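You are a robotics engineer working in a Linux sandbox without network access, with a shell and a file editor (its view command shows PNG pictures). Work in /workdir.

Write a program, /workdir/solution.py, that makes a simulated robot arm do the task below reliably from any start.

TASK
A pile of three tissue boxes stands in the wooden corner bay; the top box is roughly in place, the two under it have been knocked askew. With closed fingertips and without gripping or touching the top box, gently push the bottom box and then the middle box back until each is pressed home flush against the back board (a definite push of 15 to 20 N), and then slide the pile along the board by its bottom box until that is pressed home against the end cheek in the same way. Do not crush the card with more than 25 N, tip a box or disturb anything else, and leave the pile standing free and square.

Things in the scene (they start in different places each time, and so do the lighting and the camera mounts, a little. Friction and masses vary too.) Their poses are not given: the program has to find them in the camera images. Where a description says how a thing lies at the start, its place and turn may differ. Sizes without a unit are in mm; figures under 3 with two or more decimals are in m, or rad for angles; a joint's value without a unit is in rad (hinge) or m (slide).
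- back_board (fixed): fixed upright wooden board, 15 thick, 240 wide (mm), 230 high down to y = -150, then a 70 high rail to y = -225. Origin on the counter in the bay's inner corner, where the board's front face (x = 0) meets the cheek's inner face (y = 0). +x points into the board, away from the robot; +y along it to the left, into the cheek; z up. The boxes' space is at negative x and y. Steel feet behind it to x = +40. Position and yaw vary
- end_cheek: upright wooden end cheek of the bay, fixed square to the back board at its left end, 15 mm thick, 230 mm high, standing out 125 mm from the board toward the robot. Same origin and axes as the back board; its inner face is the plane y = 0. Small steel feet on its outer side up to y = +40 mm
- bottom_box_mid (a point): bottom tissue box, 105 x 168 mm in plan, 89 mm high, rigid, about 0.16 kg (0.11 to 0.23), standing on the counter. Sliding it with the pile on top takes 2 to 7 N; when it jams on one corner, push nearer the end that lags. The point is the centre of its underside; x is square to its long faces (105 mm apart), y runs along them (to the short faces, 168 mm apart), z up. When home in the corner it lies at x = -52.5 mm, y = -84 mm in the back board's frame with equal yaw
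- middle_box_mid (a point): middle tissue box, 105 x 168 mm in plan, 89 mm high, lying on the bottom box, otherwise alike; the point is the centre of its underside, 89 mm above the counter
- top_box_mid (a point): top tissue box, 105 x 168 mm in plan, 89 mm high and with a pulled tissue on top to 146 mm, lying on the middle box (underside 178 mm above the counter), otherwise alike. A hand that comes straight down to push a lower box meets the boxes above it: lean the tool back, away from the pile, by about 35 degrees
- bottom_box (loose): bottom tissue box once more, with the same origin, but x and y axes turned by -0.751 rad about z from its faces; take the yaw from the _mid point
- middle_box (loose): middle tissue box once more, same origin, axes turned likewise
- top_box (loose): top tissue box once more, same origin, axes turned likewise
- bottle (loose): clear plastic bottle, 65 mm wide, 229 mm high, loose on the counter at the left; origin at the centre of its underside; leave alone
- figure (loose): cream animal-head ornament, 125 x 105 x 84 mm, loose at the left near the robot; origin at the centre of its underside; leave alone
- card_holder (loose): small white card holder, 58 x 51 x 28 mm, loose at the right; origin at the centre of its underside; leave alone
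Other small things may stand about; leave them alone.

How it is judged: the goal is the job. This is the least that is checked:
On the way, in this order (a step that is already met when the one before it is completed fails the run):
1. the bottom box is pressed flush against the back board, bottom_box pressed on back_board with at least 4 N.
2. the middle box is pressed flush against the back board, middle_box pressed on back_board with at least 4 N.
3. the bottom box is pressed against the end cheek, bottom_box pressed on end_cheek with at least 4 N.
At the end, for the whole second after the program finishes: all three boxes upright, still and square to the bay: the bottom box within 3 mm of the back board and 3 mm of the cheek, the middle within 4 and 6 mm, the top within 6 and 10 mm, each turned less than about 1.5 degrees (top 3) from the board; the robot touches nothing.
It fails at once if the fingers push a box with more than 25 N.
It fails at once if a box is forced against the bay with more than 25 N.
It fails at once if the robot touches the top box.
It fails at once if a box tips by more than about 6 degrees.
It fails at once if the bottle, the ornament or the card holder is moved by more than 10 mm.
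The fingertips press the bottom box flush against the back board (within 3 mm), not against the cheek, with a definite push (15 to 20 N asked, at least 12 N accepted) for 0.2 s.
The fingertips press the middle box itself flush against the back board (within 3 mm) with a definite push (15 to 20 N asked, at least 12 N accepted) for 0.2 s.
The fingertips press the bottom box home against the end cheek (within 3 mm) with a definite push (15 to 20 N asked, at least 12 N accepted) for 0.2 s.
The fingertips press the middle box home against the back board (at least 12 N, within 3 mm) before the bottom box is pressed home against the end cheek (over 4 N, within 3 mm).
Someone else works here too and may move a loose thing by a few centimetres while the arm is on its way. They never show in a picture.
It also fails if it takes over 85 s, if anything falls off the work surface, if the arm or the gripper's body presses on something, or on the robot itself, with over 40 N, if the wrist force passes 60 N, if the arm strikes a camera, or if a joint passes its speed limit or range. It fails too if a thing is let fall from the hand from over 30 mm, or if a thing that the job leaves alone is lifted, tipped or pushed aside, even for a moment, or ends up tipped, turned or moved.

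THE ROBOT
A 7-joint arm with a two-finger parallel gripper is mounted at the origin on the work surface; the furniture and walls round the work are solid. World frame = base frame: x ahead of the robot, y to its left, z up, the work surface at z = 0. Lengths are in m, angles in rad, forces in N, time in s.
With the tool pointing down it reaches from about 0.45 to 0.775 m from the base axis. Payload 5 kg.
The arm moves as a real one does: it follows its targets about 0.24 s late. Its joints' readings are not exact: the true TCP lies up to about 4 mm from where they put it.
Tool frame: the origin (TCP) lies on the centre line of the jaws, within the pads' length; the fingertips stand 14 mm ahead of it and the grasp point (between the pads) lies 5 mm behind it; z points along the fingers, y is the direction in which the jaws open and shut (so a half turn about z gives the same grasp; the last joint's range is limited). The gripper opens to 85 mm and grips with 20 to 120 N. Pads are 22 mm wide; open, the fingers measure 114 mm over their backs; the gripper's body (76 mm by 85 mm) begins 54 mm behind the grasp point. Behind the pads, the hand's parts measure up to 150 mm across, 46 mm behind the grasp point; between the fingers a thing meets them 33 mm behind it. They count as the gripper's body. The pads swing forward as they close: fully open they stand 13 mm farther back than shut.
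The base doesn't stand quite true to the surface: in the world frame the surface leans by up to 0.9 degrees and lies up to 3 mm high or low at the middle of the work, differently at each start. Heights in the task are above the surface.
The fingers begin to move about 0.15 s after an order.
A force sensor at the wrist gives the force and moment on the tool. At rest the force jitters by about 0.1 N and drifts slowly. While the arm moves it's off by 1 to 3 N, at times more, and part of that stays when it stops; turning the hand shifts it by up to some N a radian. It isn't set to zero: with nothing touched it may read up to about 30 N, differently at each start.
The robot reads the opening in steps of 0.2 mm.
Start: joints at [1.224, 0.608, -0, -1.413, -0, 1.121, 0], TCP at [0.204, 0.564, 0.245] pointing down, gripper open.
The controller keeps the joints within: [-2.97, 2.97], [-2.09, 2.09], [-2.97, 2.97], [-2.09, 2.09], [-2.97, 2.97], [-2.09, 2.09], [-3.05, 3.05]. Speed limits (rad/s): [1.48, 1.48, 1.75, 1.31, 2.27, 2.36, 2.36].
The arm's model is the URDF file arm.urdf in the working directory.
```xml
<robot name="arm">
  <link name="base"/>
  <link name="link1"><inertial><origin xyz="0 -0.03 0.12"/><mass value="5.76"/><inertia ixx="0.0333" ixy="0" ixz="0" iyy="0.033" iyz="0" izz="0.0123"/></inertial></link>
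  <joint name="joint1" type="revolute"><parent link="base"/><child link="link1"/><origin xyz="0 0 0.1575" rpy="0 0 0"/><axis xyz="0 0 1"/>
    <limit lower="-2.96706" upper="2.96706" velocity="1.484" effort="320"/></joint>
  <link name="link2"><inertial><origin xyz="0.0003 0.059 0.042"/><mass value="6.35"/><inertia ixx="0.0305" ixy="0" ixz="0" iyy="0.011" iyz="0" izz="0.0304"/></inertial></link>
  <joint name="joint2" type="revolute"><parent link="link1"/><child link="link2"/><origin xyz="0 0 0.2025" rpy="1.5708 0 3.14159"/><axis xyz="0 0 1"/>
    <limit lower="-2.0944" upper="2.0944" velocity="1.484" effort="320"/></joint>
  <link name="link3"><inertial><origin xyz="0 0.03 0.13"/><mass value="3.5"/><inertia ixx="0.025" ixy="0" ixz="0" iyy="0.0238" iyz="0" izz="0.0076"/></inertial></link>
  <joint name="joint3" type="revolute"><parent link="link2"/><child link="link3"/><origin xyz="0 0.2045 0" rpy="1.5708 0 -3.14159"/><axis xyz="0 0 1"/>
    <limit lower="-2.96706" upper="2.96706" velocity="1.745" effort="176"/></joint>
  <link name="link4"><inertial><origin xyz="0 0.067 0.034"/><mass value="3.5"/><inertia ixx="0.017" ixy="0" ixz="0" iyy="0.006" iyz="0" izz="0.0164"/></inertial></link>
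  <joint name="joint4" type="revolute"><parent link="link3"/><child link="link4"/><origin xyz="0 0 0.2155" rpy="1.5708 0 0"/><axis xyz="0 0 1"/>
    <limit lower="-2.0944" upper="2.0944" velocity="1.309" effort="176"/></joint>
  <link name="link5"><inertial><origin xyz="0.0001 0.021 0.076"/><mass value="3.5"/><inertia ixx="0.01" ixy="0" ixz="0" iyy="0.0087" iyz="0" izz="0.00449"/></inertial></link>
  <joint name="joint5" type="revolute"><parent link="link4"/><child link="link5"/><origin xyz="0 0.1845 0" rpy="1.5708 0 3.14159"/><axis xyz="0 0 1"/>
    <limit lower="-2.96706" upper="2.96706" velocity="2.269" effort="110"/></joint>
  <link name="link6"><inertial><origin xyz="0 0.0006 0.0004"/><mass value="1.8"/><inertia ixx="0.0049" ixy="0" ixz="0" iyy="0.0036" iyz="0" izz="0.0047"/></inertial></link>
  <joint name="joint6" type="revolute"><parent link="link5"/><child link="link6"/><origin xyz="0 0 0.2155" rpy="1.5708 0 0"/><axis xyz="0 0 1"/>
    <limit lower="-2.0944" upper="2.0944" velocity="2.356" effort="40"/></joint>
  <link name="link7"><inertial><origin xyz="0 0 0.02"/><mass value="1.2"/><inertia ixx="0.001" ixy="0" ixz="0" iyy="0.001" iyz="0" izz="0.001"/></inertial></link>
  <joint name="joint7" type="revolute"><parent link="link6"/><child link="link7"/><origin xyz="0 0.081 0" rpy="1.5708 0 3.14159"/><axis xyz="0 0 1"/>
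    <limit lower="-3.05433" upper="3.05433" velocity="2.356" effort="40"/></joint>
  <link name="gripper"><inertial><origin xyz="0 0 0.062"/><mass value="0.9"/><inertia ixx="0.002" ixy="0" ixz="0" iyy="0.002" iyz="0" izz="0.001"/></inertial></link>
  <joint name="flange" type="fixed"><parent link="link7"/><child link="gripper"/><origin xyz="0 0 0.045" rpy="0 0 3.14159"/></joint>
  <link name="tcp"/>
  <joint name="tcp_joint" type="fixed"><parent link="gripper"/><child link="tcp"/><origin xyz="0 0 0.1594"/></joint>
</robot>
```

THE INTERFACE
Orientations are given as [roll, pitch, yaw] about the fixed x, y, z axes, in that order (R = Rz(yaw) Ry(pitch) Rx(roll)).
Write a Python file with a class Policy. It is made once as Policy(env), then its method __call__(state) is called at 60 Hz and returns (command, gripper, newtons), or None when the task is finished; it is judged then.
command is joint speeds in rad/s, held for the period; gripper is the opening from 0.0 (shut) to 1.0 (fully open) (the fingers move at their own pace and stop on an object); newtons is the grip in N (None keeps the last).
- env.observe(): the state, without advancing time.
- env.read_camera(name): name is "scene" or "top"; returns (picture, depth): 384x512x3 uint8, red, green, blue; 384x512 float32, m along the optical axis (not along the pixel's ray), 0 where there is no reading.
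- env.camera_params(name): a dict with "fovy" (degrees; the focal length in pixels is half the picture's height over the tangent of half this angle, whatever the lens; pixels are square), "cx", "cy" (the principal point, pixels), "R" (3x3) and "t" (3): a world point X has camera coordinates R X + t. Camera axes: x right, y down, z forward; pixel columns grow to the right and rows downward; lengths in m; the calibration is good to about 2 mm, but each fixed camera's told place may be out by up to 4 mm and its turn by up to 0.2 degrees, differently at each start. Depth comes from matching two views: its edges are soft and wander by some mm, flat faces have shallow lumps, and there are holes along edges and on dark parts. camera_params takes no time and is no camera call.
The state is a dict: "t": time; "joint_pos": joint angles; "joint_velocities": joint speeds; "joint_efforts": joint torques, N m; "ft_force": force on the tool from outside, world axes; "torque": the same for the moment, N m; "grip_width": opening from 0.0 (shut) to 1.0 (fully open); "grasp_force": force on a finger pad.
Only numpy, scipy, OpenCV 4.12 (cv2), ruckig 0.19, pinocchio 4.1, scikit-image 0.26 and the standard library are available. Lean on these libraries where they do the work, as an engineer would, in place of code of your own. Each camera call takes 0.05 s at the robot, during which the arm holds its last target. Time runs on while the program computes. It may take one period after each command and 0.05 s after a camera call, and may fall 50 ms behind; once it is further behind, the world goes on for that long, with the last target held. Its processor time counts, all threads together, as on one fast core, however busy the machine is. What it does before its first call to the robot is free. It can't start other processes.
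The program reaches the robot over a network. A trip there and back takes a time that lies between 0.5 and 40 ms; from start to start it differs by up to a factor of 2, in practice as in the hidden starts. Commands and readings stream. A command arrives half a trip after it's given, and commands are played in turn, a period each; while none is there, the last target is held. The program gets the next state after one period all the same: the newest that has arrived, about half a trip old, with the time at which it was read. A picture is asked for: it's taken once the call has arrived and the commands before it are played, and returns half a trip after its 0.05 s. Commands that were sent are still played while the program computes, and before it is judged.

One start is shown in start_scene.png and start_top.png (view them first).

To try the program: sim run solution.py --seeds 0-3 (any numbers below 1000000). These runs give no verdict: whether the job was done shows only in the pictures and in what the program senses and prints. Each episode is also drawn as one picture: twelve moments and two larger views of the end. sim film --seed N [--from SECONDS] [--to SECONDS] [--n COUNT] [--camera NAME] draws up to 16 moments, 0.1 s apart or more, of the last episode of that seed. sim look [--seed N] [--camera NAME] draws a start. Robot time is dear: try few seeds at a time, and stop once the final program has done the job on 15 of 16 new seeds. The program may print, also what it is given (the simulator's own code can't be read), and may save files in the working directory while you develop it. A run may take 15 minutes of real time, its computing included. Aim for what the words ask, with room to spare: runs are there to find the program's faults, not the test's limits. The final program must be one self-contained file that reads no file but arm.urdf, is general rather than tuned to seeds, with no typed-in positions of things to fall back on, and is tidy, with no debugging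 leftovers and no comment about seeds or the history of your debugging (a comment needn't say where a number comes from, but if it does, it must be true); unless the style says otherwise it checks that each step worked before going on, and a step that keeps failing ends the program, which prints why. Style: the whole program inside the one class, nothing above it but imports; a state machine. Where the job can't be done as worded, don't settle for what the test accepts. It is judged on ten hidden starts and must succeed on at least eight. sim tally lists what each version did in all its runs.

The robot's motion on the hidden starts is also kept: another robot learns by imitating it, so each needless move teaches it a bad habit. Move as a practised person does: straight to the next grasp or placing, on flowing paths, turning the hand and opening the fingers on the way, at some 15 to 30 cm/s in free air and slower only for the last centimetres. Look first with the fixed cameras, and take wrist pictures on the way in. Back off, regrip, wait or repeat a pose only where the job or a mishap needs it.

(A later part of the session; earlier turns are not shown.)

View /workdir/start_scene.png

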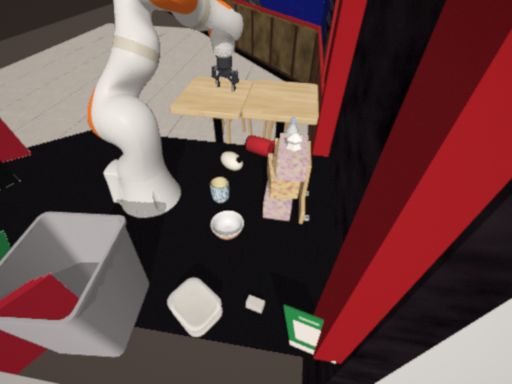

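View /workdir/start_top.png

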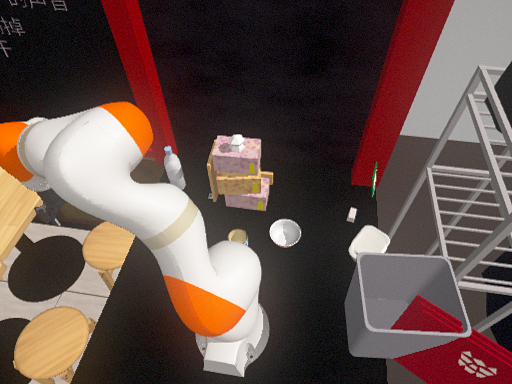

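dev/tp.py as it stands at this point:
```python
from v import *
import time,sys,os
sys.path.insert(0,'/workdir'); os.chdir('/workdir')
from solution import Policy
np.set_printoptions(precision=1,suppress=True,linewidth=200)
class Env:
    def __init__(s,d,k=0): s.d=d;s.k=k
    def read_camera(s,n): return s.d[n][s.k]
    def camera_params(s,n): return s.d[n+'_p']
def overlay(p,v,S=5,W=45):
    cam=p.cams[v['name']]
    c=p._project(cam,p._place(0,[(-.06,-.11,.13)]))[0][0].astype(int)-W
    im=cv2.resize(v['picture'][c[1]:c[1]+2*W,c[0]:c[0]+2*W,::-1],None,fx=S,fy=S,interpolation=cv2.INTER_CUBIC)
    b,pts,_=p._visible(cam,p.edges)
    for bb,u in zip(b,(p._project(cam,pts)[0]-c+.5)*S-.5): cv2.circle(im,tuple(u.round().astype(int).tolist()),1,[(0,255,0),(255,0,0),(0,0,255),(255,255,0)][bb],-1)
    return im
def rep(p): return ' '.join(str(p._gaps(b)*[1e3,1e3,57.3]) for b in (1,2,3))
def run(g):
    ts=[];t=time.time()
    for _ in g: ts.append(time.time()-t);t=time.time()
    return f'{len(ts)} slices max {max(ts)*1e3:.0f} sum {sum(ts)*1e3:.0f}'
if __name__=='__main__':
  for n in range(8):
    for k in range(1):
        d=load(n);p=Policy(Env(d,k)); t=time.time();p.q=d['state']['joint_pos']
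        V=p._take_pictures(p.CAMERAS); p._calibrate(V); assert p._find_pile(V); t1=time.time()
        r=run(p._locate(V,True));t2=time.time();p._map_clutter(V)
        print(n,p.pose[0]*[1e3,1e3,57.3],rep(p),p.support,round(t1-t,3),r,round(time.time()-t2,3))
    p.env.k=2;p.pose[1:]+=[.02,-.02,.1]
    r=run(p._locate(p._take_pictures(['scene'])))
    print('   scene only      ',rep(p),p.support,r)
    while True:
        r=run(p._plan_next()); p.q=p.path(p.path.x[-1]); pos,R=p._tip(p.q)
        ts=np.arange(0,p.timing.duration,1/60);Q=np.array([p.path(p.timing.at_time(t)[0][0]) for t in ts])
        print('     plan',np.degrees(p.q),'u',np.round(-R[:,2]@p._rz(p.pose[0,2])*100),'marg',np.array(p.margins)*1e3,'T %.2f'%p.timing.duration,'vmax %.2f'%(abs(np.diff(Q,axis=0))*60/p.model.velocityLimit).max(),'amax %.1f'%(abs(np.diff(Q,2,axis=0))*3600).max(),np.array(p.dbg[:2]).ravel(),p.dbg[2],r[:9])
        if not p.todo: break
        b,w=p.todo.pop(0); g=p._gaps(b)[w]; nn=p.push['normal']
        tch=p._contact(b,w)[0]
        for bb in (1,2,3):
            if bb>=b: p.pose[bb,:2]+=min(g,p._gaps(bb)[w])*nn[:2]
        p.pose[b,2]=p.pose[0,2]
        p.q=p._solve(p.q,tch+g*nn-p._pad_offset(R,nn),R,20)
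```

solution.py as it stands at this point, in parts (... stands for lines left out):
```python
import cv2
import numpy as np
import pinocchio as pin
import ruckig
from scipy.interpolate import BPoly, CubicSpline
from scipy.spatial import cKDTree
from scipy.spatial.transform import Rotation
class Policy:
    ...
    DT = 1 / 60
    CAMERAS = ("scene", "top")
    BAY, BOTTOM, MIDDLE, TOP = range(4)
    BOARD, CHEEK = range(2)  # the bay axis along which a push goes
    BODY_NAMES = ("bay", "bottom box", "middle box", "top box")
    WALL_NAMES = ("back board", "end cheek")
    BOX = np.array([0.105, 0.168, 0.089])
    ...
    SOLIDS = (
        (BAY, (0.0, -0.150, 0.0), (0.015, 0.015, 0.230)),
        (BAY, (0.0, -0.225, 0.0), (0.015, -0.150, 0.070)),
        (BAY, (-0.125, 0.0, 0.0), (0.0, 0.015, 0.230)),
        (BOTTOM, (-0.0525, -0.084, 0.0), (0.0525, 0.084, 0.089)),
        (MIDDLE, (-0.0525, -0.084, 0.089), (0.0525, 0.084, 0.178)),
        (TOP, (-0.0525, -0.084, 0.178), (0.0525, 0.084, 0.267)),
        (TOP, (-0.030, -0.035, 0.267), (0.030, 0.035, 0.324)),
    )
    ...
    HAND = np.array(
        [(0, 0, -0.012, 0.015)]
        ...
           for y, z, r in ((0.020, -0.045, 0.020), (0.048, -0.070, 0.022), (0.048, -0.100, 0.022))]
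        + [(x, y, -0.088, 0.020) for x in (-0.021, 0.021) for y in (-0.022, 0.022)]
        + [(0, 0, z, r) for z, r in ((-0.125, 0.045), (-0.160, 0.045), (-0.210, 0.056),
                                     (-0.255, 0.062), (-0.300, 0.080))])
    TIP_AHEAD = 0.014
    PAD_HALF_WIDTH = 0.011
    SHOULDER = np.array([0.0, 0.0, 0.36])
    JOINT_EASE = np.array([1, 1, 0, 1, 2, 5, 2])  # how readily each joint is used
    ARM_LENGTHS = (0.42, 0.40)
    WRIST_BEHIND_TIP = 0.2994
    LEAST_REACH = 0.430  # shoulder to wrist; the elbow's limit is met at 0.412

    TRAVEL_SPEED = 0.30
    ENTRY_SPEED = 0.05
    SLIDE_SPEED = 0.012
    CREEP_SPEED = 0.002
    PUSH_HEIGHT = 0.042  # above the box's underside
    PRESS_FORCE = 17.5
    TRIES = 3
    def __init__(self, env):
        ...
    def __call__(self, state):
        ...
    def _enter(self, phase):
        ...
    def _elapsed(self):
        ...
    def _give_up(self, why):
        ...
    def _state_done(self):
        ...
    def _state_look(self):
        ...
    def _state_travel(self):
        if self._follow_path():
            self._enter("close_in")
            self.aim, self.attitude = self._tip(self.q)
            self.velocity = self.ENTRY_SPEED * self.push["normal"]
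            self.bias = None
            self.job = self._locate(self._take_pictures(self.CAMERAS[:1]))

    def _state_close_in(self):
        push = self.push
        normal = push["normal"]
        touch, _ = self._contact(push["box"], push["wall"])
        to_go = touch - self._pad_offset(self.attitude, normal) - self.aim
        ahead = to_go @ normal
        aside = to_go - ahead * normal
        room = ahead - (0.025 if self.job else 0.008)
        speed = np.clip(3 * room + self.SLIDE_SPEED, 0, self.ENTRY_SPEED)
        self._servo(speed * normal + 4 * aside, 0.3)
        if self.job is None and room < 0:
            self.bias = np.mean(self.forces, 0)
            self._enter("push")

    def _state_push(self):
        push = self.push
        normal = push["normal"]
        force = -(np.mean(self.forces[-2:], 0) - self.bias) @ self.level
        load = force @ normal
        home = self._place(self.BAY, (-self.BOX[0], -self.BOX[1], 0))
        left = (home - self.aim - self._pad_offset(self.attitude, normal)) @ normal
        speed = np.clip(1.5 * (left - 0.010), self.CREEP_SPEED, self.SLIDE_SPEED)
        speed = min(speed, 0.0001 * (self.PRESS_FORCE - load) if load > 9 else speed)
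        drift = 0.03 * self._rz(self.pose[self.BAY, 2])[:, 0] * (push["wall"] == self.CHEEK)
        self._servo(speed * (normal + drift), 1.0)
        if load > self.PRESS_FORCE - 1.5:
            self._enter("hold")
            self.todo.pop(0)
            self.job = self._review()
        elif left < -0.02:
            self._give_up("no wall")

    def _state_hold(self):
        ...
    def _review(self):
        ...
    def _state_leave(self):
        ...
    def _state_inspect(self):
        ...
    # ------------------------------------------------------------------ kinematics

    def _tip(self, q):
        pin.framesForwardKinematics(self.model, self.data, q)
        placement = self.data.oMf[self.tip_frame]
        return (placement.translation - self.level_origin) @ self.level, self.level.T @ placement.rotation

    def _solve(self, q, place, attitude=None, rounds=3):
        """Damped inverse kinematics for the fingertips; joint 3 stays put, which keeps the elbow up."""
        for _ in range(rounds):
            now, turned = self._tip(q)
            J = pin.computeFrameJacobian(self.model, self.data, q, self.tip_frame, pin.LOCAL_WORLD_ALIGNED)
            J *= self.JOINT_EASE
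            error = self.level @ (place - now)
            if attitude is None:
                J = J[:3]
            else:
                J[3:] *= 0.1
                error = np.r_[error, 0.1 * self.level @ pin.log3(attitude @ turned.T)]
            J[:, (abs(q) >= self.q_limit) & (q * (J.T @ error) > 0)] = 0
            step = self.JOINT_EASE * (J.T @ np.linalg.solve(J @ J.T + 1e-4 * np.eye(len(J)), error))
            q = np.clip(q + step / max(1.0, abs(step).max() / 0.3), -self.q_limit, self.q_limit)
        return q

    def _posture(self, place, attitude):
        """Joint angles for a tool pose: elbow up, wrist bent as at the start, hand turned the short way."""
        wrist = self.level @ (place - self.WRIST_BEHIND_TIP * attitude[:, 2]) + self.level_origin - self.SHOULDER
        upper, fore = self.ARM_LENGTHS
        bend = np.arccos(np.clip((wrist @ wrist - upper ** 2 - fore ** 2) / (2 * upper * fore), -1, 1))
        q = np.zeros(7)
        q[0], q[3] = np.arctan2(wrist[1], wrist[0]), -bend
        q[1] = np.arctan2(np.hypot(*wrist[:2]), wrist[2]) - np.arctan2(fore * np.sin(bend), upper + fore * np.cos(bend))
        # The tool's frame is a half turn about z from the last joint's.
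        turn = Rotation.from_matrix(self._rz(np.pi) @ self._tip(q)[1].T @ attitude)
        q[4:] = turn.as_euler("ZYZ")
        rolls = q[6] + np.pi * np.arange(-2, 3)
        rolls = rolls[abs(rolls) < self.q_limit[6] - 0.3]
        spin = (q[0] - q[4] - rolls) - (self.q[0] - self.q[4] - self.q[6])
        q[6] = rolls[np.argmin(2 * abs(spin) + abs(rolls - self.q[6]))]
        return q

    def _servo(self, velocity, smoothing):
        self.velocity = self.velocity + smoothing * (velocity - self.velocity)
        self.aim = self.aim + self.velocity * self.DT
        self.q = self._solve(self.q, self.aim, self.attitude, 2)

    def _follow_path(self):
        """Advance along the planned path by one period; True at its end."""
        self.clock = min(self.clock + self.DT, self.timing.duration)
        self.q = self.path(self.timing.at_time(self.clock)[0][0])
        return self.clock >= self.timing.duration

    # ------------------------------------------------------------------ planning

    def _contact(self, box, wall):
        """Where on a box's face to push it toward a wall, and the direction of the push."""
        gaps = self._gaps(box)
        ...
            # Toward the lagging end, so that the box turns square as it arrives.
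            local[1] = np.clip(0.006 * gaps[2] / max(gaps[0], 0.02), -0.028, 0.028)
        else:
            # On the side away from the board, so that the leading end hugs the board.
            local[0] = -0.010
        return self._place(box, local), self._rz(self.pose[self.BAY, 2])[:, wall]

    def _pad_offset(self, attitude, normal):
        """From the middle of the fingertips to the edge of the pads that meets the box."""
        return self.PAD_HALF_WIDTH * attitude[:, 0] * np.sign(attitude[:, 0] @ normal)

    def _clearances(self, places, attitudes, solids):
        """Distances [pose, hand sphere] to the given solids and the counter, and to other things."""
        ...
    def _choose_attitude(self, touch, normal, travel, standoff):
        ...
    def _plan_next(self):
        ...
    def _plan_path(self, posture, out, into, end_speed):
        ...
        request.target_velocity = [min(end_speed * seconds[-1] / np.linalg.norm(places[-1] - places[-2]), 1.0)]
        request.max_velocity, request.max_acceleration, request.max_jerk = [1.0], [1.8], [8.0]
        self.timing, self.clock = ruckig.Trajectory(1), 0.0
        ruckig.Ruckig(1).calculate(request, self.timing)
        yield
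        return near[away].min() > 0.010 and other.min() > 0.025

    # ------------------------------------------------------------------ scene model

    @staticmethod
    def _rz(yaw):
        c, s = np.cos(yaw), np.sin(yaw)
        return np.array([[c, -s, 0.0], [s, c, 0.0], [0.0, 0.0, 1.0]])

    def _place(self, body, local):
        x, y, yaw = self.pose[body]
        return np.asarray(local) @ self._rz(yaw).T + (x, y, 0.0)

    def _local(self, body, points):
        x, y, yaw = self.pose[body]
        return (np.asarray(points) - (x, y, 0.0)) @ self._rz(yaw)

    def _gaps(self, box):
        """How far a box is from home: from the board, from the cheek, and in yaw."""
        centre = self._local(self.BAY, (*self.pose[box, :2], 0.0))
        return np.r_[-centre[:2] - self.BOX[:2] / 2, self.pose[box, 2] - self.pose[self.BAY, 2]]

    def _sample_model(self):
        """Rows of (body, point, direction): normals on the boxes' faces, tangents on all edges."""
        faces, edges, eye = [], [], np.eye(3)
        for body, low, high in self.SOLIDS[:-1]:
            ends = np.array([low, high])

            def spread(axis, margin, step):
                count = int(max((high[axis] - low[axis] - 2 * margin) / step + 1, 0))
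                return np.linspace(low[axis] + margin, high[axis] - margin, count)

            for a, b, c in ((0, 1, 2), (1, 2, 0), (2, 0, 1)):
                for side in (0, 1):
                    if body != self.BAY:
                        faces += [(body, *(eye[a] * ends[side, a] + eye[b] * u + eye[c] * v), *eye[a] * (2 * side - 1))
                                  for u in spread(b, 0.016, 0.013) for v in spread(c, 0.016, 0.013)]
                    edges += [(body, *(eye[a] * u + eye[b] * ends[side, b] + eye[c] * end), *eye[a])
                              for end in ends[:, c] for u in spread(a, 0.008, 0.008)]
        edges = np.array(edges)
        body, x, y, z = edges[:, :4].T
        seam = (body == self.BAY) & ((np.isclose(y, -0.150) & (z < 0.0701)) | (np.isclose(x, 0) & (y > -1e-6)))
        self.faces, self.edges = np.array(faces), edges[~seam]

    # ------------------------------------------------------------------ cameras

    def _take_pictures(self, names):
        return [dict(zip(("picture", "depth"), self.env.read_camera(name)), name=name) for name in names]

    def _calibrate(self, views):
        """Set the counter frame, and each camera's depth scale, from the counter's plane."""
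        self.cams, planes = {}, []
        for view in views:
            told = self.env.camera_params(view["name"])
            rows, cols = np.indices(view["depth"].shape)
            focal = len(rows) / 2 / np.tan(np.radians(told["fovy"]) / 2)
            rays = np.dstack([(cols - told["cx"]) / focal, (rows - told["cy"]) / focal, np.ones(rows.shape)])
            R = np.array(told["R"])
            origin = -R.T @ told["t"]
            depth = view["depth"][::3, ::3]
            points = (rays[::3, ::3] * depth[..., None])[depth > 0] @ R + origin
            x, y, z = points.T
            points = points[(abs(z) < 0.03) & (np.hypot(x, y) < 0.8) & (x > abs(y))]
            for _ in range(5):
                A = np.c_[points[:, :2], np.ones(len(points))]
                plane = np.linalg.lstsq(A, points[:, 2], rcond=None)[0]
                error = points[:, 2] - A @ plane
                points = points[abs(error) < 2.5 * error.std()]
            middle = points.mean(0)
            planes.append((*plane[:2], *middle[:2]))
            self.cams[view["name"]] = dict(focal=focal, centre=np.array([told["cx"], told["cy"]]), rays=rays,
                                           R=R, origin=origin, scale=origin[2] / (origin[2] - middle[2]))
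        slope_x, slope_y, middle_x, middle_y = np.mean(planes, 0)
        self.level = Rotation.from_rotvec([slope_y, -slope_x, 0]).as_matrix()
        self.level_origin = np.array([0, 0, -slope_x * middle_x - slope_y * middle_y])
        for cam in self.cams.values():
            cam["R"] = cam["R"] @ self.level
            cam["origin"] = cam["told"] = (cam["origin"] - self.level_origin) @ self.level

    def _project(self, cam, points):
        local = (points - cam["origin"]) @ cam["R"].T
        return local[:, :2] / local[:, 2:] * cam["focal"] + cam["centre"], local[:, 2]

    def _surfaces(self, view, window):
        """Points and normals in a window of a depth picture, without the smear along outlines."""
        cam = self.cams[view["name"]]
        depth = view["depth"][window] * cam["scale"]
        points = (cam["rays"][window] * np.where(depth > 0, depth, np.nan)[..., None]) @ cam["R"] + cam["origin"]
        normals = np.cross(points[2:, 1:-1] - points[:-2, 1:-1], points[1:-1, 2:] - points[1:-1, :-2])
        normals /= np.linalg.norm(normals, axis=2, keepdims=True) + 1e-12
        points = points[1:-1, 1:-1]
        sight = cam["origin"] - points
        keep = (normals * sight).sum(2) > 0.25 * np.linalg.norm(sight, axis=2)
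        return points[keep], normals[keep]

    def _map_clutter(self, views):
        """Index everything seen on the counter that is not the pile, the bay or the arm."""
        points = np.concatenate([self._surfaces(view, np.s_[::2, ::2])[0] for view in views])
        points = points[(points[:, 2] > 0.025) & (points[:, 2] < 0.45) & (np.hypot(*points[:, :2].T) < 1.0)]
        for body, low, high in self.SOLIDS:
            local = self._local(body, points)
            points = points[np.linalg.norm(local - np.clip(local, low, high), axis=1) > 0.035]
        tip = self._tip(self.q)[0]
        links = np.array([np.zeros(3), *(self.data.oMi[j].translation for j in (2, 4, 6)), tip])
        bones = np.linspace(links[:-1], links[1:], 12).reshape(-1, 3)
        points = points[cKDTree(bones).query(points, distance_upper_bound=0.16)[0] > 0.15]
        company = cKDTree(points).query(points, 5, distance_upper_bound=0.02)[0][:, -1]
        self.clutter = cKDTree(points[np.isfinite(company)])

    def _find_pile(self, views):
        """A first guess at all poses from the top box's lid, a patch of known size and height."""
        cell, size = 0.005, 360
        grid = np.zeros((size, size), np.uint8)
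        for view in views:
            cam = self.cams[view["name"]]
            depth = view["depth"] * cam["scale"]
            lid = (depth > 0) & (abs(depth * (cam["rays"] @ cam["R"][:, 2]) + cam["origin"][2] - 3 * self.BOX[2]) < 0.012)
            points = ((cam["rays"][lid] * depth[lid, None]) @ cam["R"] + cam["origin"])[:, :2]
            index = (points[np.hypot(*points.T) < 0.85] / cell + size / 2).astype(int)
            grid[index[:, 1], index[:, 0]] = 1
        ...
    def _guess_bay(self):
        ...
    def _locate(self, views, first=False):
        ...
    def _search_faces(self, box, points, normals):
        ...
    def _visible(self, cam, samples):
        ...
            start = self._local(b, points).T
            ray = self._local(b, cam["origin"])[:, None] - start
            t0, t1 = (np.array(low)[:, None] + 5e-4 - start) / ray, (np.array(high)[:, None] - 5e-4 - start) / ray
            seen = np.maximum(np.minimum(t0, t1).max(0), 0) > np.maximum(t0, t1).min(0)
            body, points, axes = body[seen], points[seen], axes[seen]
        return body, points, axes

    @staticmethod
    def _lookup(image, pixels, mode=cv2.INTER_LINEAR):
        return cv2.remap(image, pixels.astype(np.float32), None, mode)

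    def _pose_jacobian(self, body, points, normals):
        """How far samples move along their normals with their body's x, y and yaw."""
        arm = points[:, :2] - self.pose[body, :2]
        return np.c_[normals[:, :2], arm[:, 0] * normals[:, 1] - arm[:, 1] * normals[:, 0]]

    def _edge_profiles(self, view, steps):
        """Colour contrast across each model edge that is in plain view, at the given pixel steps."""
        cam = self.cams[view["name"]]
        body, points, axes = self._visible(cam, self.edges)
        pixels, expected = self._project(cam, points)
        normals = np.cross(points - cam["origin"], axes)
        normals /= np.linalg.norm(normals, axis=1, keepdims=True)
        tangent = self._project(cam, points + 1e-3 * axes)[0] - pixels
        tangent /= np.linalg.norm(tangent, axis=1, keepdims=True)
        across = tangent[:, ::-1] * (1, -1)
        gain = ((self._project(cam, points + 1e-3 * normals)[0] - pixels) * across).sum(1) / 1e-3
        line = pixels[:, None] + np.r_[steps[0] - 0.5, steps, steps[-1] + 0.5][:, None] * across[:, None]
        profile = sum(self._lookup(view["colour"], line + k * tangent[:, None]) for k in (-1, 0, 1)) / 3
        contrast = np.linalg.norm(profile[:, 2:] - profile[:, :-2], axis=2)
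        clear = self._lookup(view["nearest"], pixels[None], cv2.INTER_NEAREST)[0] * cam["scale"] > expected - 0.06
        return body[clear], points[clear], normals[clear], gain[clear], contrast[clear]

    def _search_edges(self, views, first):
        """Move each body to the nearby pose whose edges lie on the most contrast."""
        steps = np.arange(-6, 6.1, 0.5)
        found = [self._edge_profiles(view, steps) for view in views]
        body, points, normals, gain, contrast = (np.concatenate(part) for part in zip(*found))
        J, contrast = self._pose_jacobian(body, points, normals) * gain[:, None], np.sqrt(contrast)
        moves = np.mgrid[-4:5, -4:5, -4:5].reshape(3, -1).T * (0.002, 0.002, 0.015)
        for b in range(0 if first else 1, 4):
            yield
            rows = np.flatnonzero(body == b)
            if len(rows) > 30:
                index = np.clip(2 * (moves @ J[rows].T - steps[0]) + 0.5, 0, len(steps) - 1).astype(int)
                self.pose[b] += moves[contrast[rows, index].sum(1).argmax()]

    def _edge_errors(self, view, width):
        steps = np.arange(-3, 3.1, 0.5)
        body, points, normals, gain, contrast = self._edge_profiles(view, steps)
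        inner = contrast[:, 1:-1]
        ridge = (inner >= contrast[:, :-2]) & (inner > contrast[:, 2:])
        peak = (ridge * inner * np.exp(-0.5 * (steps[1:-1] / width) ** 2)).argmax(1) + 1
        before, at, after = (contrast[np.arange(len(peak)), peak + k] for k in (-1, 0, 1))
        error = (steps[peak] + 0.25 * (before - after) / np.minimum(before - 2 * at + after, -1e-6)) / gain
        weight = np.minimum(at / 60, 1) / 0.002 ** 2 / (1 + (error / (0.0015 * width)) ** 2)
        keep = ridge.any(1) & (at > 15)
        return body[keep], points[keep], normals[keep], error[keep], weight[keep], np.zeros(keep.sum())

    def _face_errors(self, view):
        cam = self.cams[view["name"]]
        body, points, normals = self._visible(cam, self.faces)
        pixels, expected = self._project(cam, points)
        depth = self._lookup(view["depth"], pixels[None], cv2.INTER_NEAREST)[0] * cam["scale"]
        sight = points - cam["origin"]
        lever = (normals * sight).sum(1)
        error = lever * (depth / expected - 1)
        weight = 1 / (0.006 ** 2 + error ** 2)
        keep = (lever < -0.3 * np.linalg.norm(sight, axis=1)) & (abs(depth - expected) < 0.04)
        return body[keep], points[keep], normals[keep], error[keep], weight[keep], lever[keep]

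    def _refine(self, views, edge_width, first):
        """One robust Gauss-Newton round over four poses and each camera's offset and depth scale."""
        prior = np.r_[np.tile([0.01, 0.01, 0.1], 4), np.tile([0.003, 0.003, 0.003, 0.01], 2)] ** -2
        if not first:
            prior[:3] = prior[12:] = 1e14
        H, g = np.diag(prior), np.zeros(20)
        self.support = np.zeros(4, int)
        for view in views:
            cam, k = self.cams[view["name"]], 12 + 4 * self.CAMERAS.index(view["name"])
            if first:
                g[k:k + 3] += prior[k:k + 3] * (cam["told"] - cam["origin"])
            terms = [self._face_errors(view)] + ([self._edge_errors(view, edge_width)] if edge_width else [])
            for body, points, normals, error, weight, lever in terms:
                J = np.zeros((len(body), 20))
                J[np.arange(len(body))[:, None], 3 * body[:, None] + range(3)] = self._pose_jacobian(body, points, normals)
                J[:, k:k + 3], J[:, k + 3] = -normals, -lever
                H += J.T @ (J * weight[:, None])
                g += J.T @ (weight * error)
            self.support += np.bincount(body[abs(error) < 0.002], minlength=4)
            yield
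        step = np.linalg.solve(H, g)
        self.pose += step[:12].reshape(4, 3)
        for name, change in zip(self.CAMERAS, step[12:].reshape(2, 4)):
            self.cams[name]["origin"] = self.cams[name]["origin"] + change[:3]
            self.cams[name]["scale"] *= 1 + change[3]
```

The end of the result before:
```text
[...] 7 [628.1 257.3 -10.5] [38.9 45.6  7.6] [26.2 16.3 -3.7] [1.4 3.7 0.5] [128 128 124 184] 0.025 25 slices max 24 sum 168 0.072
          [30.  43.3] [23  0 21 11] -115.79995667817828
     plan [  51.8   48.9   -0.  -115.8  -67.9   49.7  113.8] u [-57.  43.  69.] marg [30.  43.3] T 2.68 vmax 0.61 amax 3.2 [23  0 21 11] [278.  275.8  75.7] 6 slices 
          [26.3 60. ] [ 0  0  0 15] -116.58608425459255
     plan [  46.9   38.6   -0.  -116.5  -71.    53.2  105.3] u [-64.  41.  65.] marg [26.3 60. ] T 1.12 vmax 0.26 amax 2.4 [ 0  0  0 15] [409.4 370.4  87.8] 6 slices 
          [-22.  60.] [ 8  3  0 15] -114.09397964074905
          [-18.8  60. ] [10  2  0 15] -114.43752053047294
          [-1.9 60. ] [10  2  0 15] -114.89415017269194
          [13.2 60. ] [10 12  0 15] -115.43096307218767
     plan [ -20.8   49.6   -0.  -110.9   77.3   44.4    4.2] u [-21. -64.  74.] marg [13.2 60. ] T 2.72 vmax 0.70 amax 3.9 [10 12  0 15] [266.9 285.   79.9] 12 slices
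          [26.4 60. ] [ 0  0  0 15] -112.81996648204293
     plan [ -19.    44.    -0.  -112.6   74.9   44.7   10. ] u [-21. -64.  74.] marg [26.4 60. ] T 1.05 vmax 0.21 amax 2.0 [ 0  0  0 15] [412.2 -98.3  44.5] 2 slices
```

```bash
cd /workdir; python3 - <<'E'
s=open('solution.py').read()
s=s.replace("""            J *= self.JOINT_EASE
""","""            J[:, 2] = 0
""").replace("step = self.JOINT_EASE * (J.T @ np.linalg","step = J.T @ np.linalg").replace("np.eye(len(J)), error))","np.eye(len(J)), error)")
s=s.replace("    JOINT_EASE = np.array([1, 1, 0, 1, 2, 5, 2])  # how readily each joint is used\n","")
a=s.index('    def _solve(');b=s.index('    def _posture(')
s=s[:a]+'''    def _jacobian(self, q):
        J = pin.computeFrameJacobian(self.model, self.data, q, self.tip_frame, pin.LOCAL_WORLD_ALIGNED)
        J[:, 2] = 0  # joint 3 stays put, which keeps the elbow up
        return np.vstack([self.level.T @ J[:3], self.level.T @ J[3:]])

    def _solve(self, q, place, attitude, rounds):
        """Damped inverse kinematics; at a joint's limit the attitude yields before the place."""
        weight = np.repeat([1.0, 0.1], 3)
        for _ in range(rounds):
            now, turned = self._tip(q)
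            J = self._jacobian(q) * weight[:, None]
            error = np.r_[place - now, pin.log3(attitude @ turned.T)] * weight
            J[:, (abs(q) >= self.q_limit) & (q * (J.T @ error) > 0)] = 0
            q = np.clip(q + J.T @ np.linalg.solve(J @ J.T + 1e-4 * np.eye(6), error), -self.q_limit, self.q_limit)
        return q

'''+s[b:]
a=s.index('    def _servo(');b=s.index('    def _follow_path(')
s=s[:a]+'''    def _servo(self, velocity, smoothing):
        """Move the pads' leading edge on by one period; the hand leans further back as it advances."""
        push = self.push
        self.velocity = self.velocity + smoothing * (velocity - self.velocity)
        self.aim = self.aim + self.velocity * self.DT
        lean = np.interp(self.aim @ push["normal"], push["stations"], push["leans"])
        attitude = self._attitudes(push["normal"], np.array([lean]), np.array([push["side"]]))[0]
        place = self.aim - self.PAD_HALF_WIDTH * attitude[:, 0]
        self.q = self._solve(self.q, place, attitude @ push["flip"], 2)

'''+s[b:]
a=s.index('    def _pad_offset(');b=s.index('    # ------------------------------------------------------------------ scene model')
s=s[:a]+'''    @staticmethod
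    def _attitudes(normal, lean, side):
        """Tool frames leaning back from a face and swung sideways in it, the jaws' axis in the face."""
        lean, side = lean[:, None], side[:, None]
        handle = np.cos(side) * (0, 0, 1) + np.sin(side) * (-normal[1], normal[0], 0)
        along = np.sin(lean) * normal - np.cos(lean) * handle
        front = np.cos(lean) * normal + np.sin(lean) * handle
        return np.stack([front, np.cross(along, front), along], 2)

    def _clearances(self, places, attitudes, solids):
        """For each pose and hand sphere: the free distance, the way out, and the lever from the fingertips."""
        levers = self.HAND[:, :3] @ np.swapaxes(attitudes, 1, 2)
        centres = places[:, None] + levers
        aways = [centres * (0, 0, 1)]
        for body, low, high in solids:
            local = self._local(body, centres)
            aways.append((local - np.clip(local, low, high)) @ self._rz(self.pose[body, 2]).T)
        nearest = self.clutter.query(centres, distance_upper_bound=0.14)[1]
        aways.append(centres - self.clutter.data[np.minimum(nearest, self.clutter.n - 1)])
        aways = np.array(aways)
        lengths = np.linalg.norm(aways, axis=3)
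        aways /= lengths[..., None] + 1e-9
        lengths[-1] -= self.CLUTTER_BERTH
        worst = lengths.argmin(0)[None, ..., None]
        return lengths.min(0) - self.HAND[:, 3], np.take_along_axis(aways, worst, 0)[0], levers

    def _plan_push(self, box, wall, standoff):
        """Choose the hand's lean: back from the face, and sideways as far as the elbow's limit asks."""
        touch, normal = self._contact(box, wall)
        travel = max(self._gaps(box)[wall], 0.0)
        lean, gain, side = np.radians(np.meshgrid([32, 36, 41, 47], [0, 7, 14, 22], np.arange(-56, 57, 7))).reshape(3, -1)
        cost = 3 * (lean - np.radians(35)) ** 2 + 2 * gain ** 2 + 0.5 * side ** 2
        for shift, solids in ((-standoff, self.SOLIDS), (0.0, self.SOLIDS), (travel, self.SOLIDS[:3])):
            attitudes = self._attitudes(normal, lean - gain * (travel - shift) / (travel + standoff), side)
            places = touch + shift * normal - self.PAD_HALF_WIDTH * attitudes[:, :, 0]
            wrists = (places - self.WRIST_BEHIND_TIP * attitudes[:, :, 2]) @ self.level.T + self.level_origin
            cost[np.linalg.norm(wrists - self.SHOULDER, axis=1) < self.LEAST_REACH] = np.inf
            live = np.isfinite(cost)
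            if not live.any():
                return None
            free = self._clearances(places[live], attitudes[live], solids)[0][:, 1:].min(1)
            cost[live] += (np.maximum(0.022 - free, 0) / 0.012) ** 2
            yield
        best = cost.argmin()
        leans = np.array([lean[best] - gain[best], lean[best]])
        attitude = self._attitudes(normal, leans, side[[best, best]])[0]
        entry = touch - standoff * normal
        posture = self._posture(entry - self.PAD_HALF_WIDTH * attitude[:, 0], attitude)
        self.push = dict(box=box, wall=wall, normal=normal, entry=entry, side=side[best], leans=leans,
                         stations=touch @ normal + np.array([-standoff, travel]),
                         flip=attitude.T @ self._tip(posture)[1])
        return posture

    def _plan_next(self):
        """Plan the way to the next push, or away from the pile if none is left."""
        last, self.path = self.push, None
        start, held = self._tip(self.q)
        back = np.zeros(3) if last is None else -0.012 * last["normal"]
        leaving = self._solve(self.q, start + back, held, 3)
        if self.todo:
            goal = yield from self._plan_push(*self.todo[0], 0.045 if last is None else 0.025)
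            if goal is None:
                return
            place, attitude = self._tip(goal)
            arriving = self._solve(goal, place - 0.008 * self.push["normal"], attitude, 3)
        else:
            arriving = goal = self._solve(self.q, start + 5 * back + (0, 0, 0.04), held, 6)
        yield from self._plan_path(np.array([self.q, leaving, arriving, goal]), self.ENTRY_SPEED if self.todo else 0.0)

    def _plan_path(self, ends, end_speed):
        """Shape a joint-space Bezier curve with given end legs into a short, smooth and clear path."""
        knots = np.vstack([ends[0], np.linspace(ends[1], ends[2], 6), ends[3]])
        u = np.linspace(0, 1, 21)
        basis = BPoly(np.eye(8)[:, None], [0, 1])(u)
        bending = 0.05 * np.kron(np.diff(np.eye(8), 2, axis=0), np.diag([3, 3, 3, 3, 1, 1.5, 1]))
        for rounds_left in range(7, -1, -1):
            joints = basis @ knots
            places, attitudes = (np.array(part) for part in zip(*map(self._tip, joints)))
            free, aways, levers = self._clearances(places, attitudes, self.SOLIDS)
            wanted = np.minimum(np.minimum(free[0] + 0.12 * u[:, None], free[-1] + 0.12 * (1 - u[:, None])), 0.032)
            if not rounds_left:
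                break
            J = np.einsum("nij,nk->nikj", np.array([self._jacobian(q) for q in joints]), basis).reshape(len(u), 6, -1)
            tight = free < wanted
            over = (abs(knots) > self.q_limit - 0.03).ravel()
            rows = [bending, np.diff(J[:, :3], axis=0).reshape(-1, knots.size),
                    3 * (np.dstack([aways, np.cross(levers, aways)]) @ J)[tight], 3 * np.eye(knots.size)[over]]
            errors = [bending @ knots.ravel(), np.diff(places, axis=0).ravel(), 3 * (free - wanted)[tight],
                      3 * (knots - np.sign(knots) * (self.q_limit - 0.029)).ravel()[over]]
            A = np.vstack(rows)[:, 14:-14]
            step = np.linalg.solve(A.T @ A + 0.003 * np.eye(28), -A.T @ np.concatenate(errors))
            knots[2:-2] += step.reshape(4, 7) * min(1.0, rounds_left / 5)
            yield
        self.dbg = free[2:].min(), (free - wanted).min(), places
        if (free - wanted).min() < -0.02:
            return
        # The path's parameter is its duration at full speed, of the fingertips or of the joints.
        joints = BPoly(knots[:, None], [0, 1])(np.linspace(0, 1, 81))
        strides = np.linalg.norm(np.diff([self._tip(q)[0] for q in joints], axis=0), axis=1)
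        seconds = np.hypot(strides / self.TRAVEL_SPEED,
                           np.linalg.norm(np.diff(joints, axis=0) / (0.8 * self.model.velocityLimit), axis=1))
        self.path = CubicSpline(np.r_[0, np.cumsum(seconds)], joints)
        request = ruckig.InputParameter(1)
        request.current_position, request.target_position = [0.0], [seconds.sum()]
        request.target_velocity = [min(end_speed * seconds[-1] / strides[-1], 1.0)]
        request.max_velocity, request.max_acceleration, request.max_jerk = [1.0], [1.8], [8.0]
        self.timing, self.clock = ruckig.Trajectory(1), 0.0
        ruckig.Ruckig(1).calculate(request, self.timing)

'''+s[b:]
s=s.replace("    TRAVEL_SPEED =","    CLUTTER_BERTH = 0.015  # extra distance kept from the things to be left alone\n\n    TRAVEL_SPEED =")
s=s.replace("self.aim, self.attitude = self._tip(self.q)","self.aim = self.push[\"entry\"]")
s=s.replace("touch - self._pad_offset(self.attitude, normal) - self.aim","touch - self.aim").replace(" - self._pad_offset(self.attitude, normal))",")")
open('solution.py','w').write(s)
s=open('dev/tp.py').read()
a=s.index('    while True:')
s=s[:a]+'''    img=np.full((600,600,3),255,'u1')
    def px(P): return np.c_[(.6-P[:,1])*700,(.9-P[:,0])*700].astype(int)
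    for u in px(p.clutter.data):
        if 0<=u.min() and u.max()<600: img[u[1],u[0]]=100
    for b,lo,hi in p.SOLIDS: cv2.polylines(img,[px(p._place(b,[(lo[0],lo[1],0),(lo[0],hi[1],0),(hi[0],hi[1],0),(hi[0],lo[1],0)]))],True,(0,150,0))
    IM.append(img)
    while True:
        r=run(p._plan_next())
        if p.path is None: print('FAIL',p.dbg[:2]);break
        p.q=p.path(p.path.x[-1]); pos,R=p._tip(p.q)
        ts=np.arange(0,p.timing.duration,1/60);Q=np.array([p.path(p.timing.at_time(t)[0][0]) for t in ts])
        P=np.array([p._tip(q)[0] for q in Q]);cv2.polylines(img,[px(P)],False,(0,0,255));cv2.polylines(img,[np.c_[(.6-P[:,1])*700,595-P[:,2]*500].astype(int)],False,(255,0,0))
        print('     plan',np.degrees(p.q),np.degrees([*p.push['leans'],p.push['side']]),'marg',np.array(p.dbg[:2])*1e3,'T %.2f'%p.timing.duration,'vmax %.2f'%(abs(np.diff(Q,axis=0))*60/p.model.velocityLimit).max(),'amax %.1f'%(abs(np.diff(Q,2,axis=0))*3600).max(),'q4 %.1f'%np.degrees(Q[:,3].min()),r)
        if not p.todo: break
        b,w=p.todo.pop(0); g=p._gaps(b)[w]; nn=p.push['normal']
        p.aim=p.push['entry'];p.velocity=np.zeros(3)
        while p.aim@nn<p.push['stations'][1]: p._servo(nn*.1,1)
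        for bb in (1,2,3):
            if bb>=b: p.pose[bb,:2]+=min(g,p._gaps(bb)[w])*nn[:2]
        p.pose[b,2]=p.pose[0,2]
  cv2.imwrite('dev/paths.png',np.vstack([np.hstack(IM[:3]),np.hstack(IM[3:6])]))
'''
s=s.replace("  for n in range(8):","  IM=[]\n  for n in range(8):")
open('dev/tp.py','w').write(s)
E
cd dev;  OMP_NUM_THREADS=1 python3 tp.py | grep -v "scene only"
```

View /workdir/dev/paths.png

```text
0 [691.6 124.  -14.4] [30.3 44.5  5.4] [29.8 11.4 -9.6] [1.1 6.3 0.4] [139 111  99 176] 0.228 25 slices max 46 sum 216 0.11
     plan [  37.3   54.6    0.  -115.7  -84.2   55.8  114.7] [41. 41. 42.] marg [21.8 -3.8] T 3.26 vmax 0.37 amax 3.4 q4 -115.7 10 slices max 5 sum 26
     plan [  26.9   35.9    0.  -115.7  -72.6   43.3   94.6] [34. 41. 28.] marg [13.6 -4.6] T 1.26 vmax 0.42 amax 1.6 q4 -116.2 10 slices max 5 sum 24
     plan [-31.4  54.7  -0.  -98.7  70.2  49.2   6.3] [41. 41. 21.] marg [16.7 -5.7] T 3.01 vmax 0.59 amax 2.4 q4 -117.0 10 slices max 7 sum 35
     plan [ -30.4   49.7   -0.  -100.5   68.3   49.9   10.6] [41. 41. 21.] marg [11.8 -5.2] T 1.08 vmax 0.16 amax 2.1 q4 -101.7 7 slices max 3 sum 13
1 [653.3 263.4   2.7] [38.5 56.2 -1.7] [30.2 20.3  1. ] [ 0.7  1.6 -0.1] [167 130 135 160] 0.021 25 slices max 18 sum 125 0.08
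     plan [  41.4   50.8    0.  -116.2  -79.5   50.   100.8] [29. 36. 42.] marg [29.4 -1.6] T 3.05 vmax 0.35 amax 4.6 q4 -116.3 10 slices max 4 sum 24
     plan [  37.    36.2   -0.  -115.4  -77.2   40.3   92.6] [34. 41. 28.] marg [10.8 -4.9] T 1.24 vmax 0.38 amax 1.5 q4 -116.3 10 slices max 13 sum 38
     plan [-20.3  58.   -0.  -89.4  61.1  54.1  12.2] [41. 41. 21.] marg [13.  -3.3] T 3.04 vmax 0.55 amax 2.9 q4 -117.1 10 slices max 9 sum 41
     plan [-18.1  52.9  -0.  -92.3  61.   54.1  15.4] [41. 41. 21.] marg [10.9 -5.2] T 1.07 vmax 0.15 amax 2.2 q4 -94.5 7 slices max 3 sum 16
2 [692.4 140.2 -13. ] [33.4 49.7 -9.5] [34.3 15.1 -6.5] [1.1 2.8 0.6] [178 121 137 191] 0.022 25 slices max 18 sum 132 0.061
     plan [  33.6   51.7    0.  -116.3  -78.6   52.2  106.7] [33. 47. 42.] marg [27.1 -3.4] T 3.26 vmax 0.34 amax 3.3 q4 -116.4 10 slices max 4 sum 29
     plan [  29.6   38.7   -0.  -113.3  -71.9   49.3   91.8] [34. 41. 35.] marg [15.5 -5.4] T 1.36 vmax 0.41 amax 2.6 q4 -116.4 10 slices max 6 sum 30
     plan [-30.6  55.2  -0.  -97.7  69.6  50.    6.5] [41. 41. 21.] marg [18.4 -6.3] T 3.07 vmax 0.60 amax 3.6 q4 -114.9 10 slices max 14 sum 51
     plan [-29.1  50.   -0.  -99.8  68.3  50.4  10.6] [41. 41. 21.] marg [12.2 -5.2] T 1.08 vmax 0.16 amax 2.0 q4 -101.0 7 slices max 3 sum 14
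3 [632.7 155.3  -4.3] [41.5 56.  -6.8] [27.  19.3  1.6] [1.5 2.7 0.7] [173 139 135 161] 0.018 25 slices max 11 sum 86 0.059
     plan [  34.9   52.2    0.  -116.   -66.5   55.4   92.3] [18. 32. 49.] marg [25.2 -5.4] T 3.16 vmax 0.31 amax 1.9 q4 -116.1 10 slices max 4 sum 25
     plan [  40.7   47.3    0.  -114.1  -75.6   65.9   91.2] [34. 41. 56.] marg [12.7 -6.1] T 1.23 vmax 0.27 amax 2.9 q4 -116.2 10 slices max 8 sum 44
     plan [-32.3  55.7   0.  -95.8  61.5  54.3   4.6] [41. 41. 21.] marg [ 17.7 -14.3] T 3.27 vmax 0.53 amax 2.5 q4 -116.8 10 slices max 14 sum 53
     plan [-30.3  50.2   0.  -99.   61.5  54.6   7.7] [41. 41. 21.] marg [11.8 -5.2] T 1.08 vmax 0.16 amax 2.0 q4 -101.8 7 slices max 4 sum 21
4 [665.8 222.8 -12.9] [34.  56.5 -7. ] [25.2 15.  -1. ] [1.3 1.4 0.2] [184 153 124 180] 0.04 25 slices max 40 sum 170 0.061
     plan [  46.7   55.3    0.  -114.7  -75.9   57.5  113.6] [41. 41. 42.] marg [21.8 -3.5] T 3.03 vmax 0.41 amax 4.2 q4 -114.7 10 slices max 6 sum 38
     plan [  34.9   33.9   -0.  -115.   -67.2   36.4  101.3] [34. 41. 14.] marg [13.4 -4.3] T 1.33 vmax 0.45 amax 1.8 q4 -115.6 10 slices max 8 sum 41
     plan [ -23.6   51.5    0.  -108.1   80.3   44.5   -0.5] [41. 41. 21.] marg [12.5 -3.6] T 3.12 vmax 0.55 amax 2.5 q4 -116.8 10 slices max 7 sum 37
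     plan [ -21.    46.     0.  -110.    78.9   44.1    4.8] [41. 41. 21.] marg [11.9 -5.2] T 1.11 vmax 0.17 amax 2.0 q4 -110.8 7 slices max 4 sum 16
5 [657.2 181.3  -9.5] [41.7 56.7 -9.7] [38.1 10.  -4.8] [1.4 0.3 0.4] [165 154 138 173] 0.023 25 slices max 21 sum 154 0.126
     plan [  41.4   54.4    0.  -116.2  -72.9   57.8  104.1] [32. 32. 49.] marg [18.9 -3.5] T 3.11 vmax 0.35 amax 2.4 q4 -116.3 10 slices max 4 sum 27
     plan [  35.3   38.     0.  -115.1  -70.7   50.1   93.1] [34. 41. 35.] marg [15.  -5.5] T 1.24 vmax 0.39 amax 1.8 q4 -115.7 10 slices max 6 sum 32
     plan [ -29.1   53.8    0.  -101.2   69.5   49.8    3.8] [41. 41. 21.] marg [15.5 -6.5] T 3.11 vmax 0.56 amax 2.8 q4 -117.1 10 slices max 9 sum 39
     plan [ -26.6   48.4    0.  -103.8   69.1   49.8    7.9] [41. 41. 21.] marg [11.  -5.2] T 1.09 vmax 0.17 amax 2.1 q4 -105.1 7 slices max 3 sum 14
6 [680.5 160.9  -7.7] [28.5 51.9 -3.4] [28.8 20.   7.4] [2.3 1.3 0.3] [187 144 139 187] 0.025 25 slices max 24 sum 162 0.062
     plan [  30.1   47.6   -0.  -116.7  -76.6   44.1   99.5] [27. 41. 35.] marg [31.7  0. ] T 3.23 vmax 0.32 amax 2.7 q4 -116.9 10 slices max 4 sum 27
     plan [  34.9   40.4    0.  -115.3  -82.1   49.5  100.4] [40. 47. 35.] marg [11.5 -3.3] T 1.28 vmax 0.34 amax 2.6 q4 -116.6 10 slices max 6 sum 29
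     plan [-28.9  56.5  -0.  -93.3  63.8  52.   10.1] [41. 41. 21.] marg [18.8 -6.4] T 3.27 vmax 0.58 amax 3.2 q4 -116.7 10 slices max 17 sum 63
     plan [-27.1  51.4  -0.  -95.7  63.2  52.4  13.7] [41. 41. 21.] marg [11.2 -5.2] T 1.07 vmax 0.15 amax 2.1 q4 -97.6 7 slices max 4 sum 19
7 [628.1 257.3 -10.5] [38.9 45.6  7.6] [26.2 16.3 -3.7] [1.4 3.7 0.5] [128 128 124 184] 0.022 25 slices max 18 sum 128 0.064
     plan [  51.6   49.8    0.  -113.1  -63.2   52.   107.7] [33. 47. 35.] marg [30.3 -1.5] T 2.79 vmax 0.50 amax 5.7 q4 -113.2 10 slices max 5 sum 29
     plan [  43.4   36.1   -0.  -114.6  -63.6   49.1   97.4] [34. 41. 28.] marg [14.5 -4.7] T 1.30 vmax 0.38 amax 2.2 q4 -116.2 10 slices max 6 sum 29
     plan [ -21.1   50.2   -0.  -113.3   85.4   45.1   -7. ] [41. 41. 21.] marg [15.  -3.2] T 3.10 vmax 0.53 amax 2.4 q4 -116.8 10 slices max 7 sum 35
     plan [ -19.6   44.4   -0.  -115.1   82.7   45.1   -1.2] [41. 41. 21.] marg [11.3 -5.2] T 1.12 vmax 0.19 amax 2.0 q4 -116.0 7 slices max 3 sum 15
```

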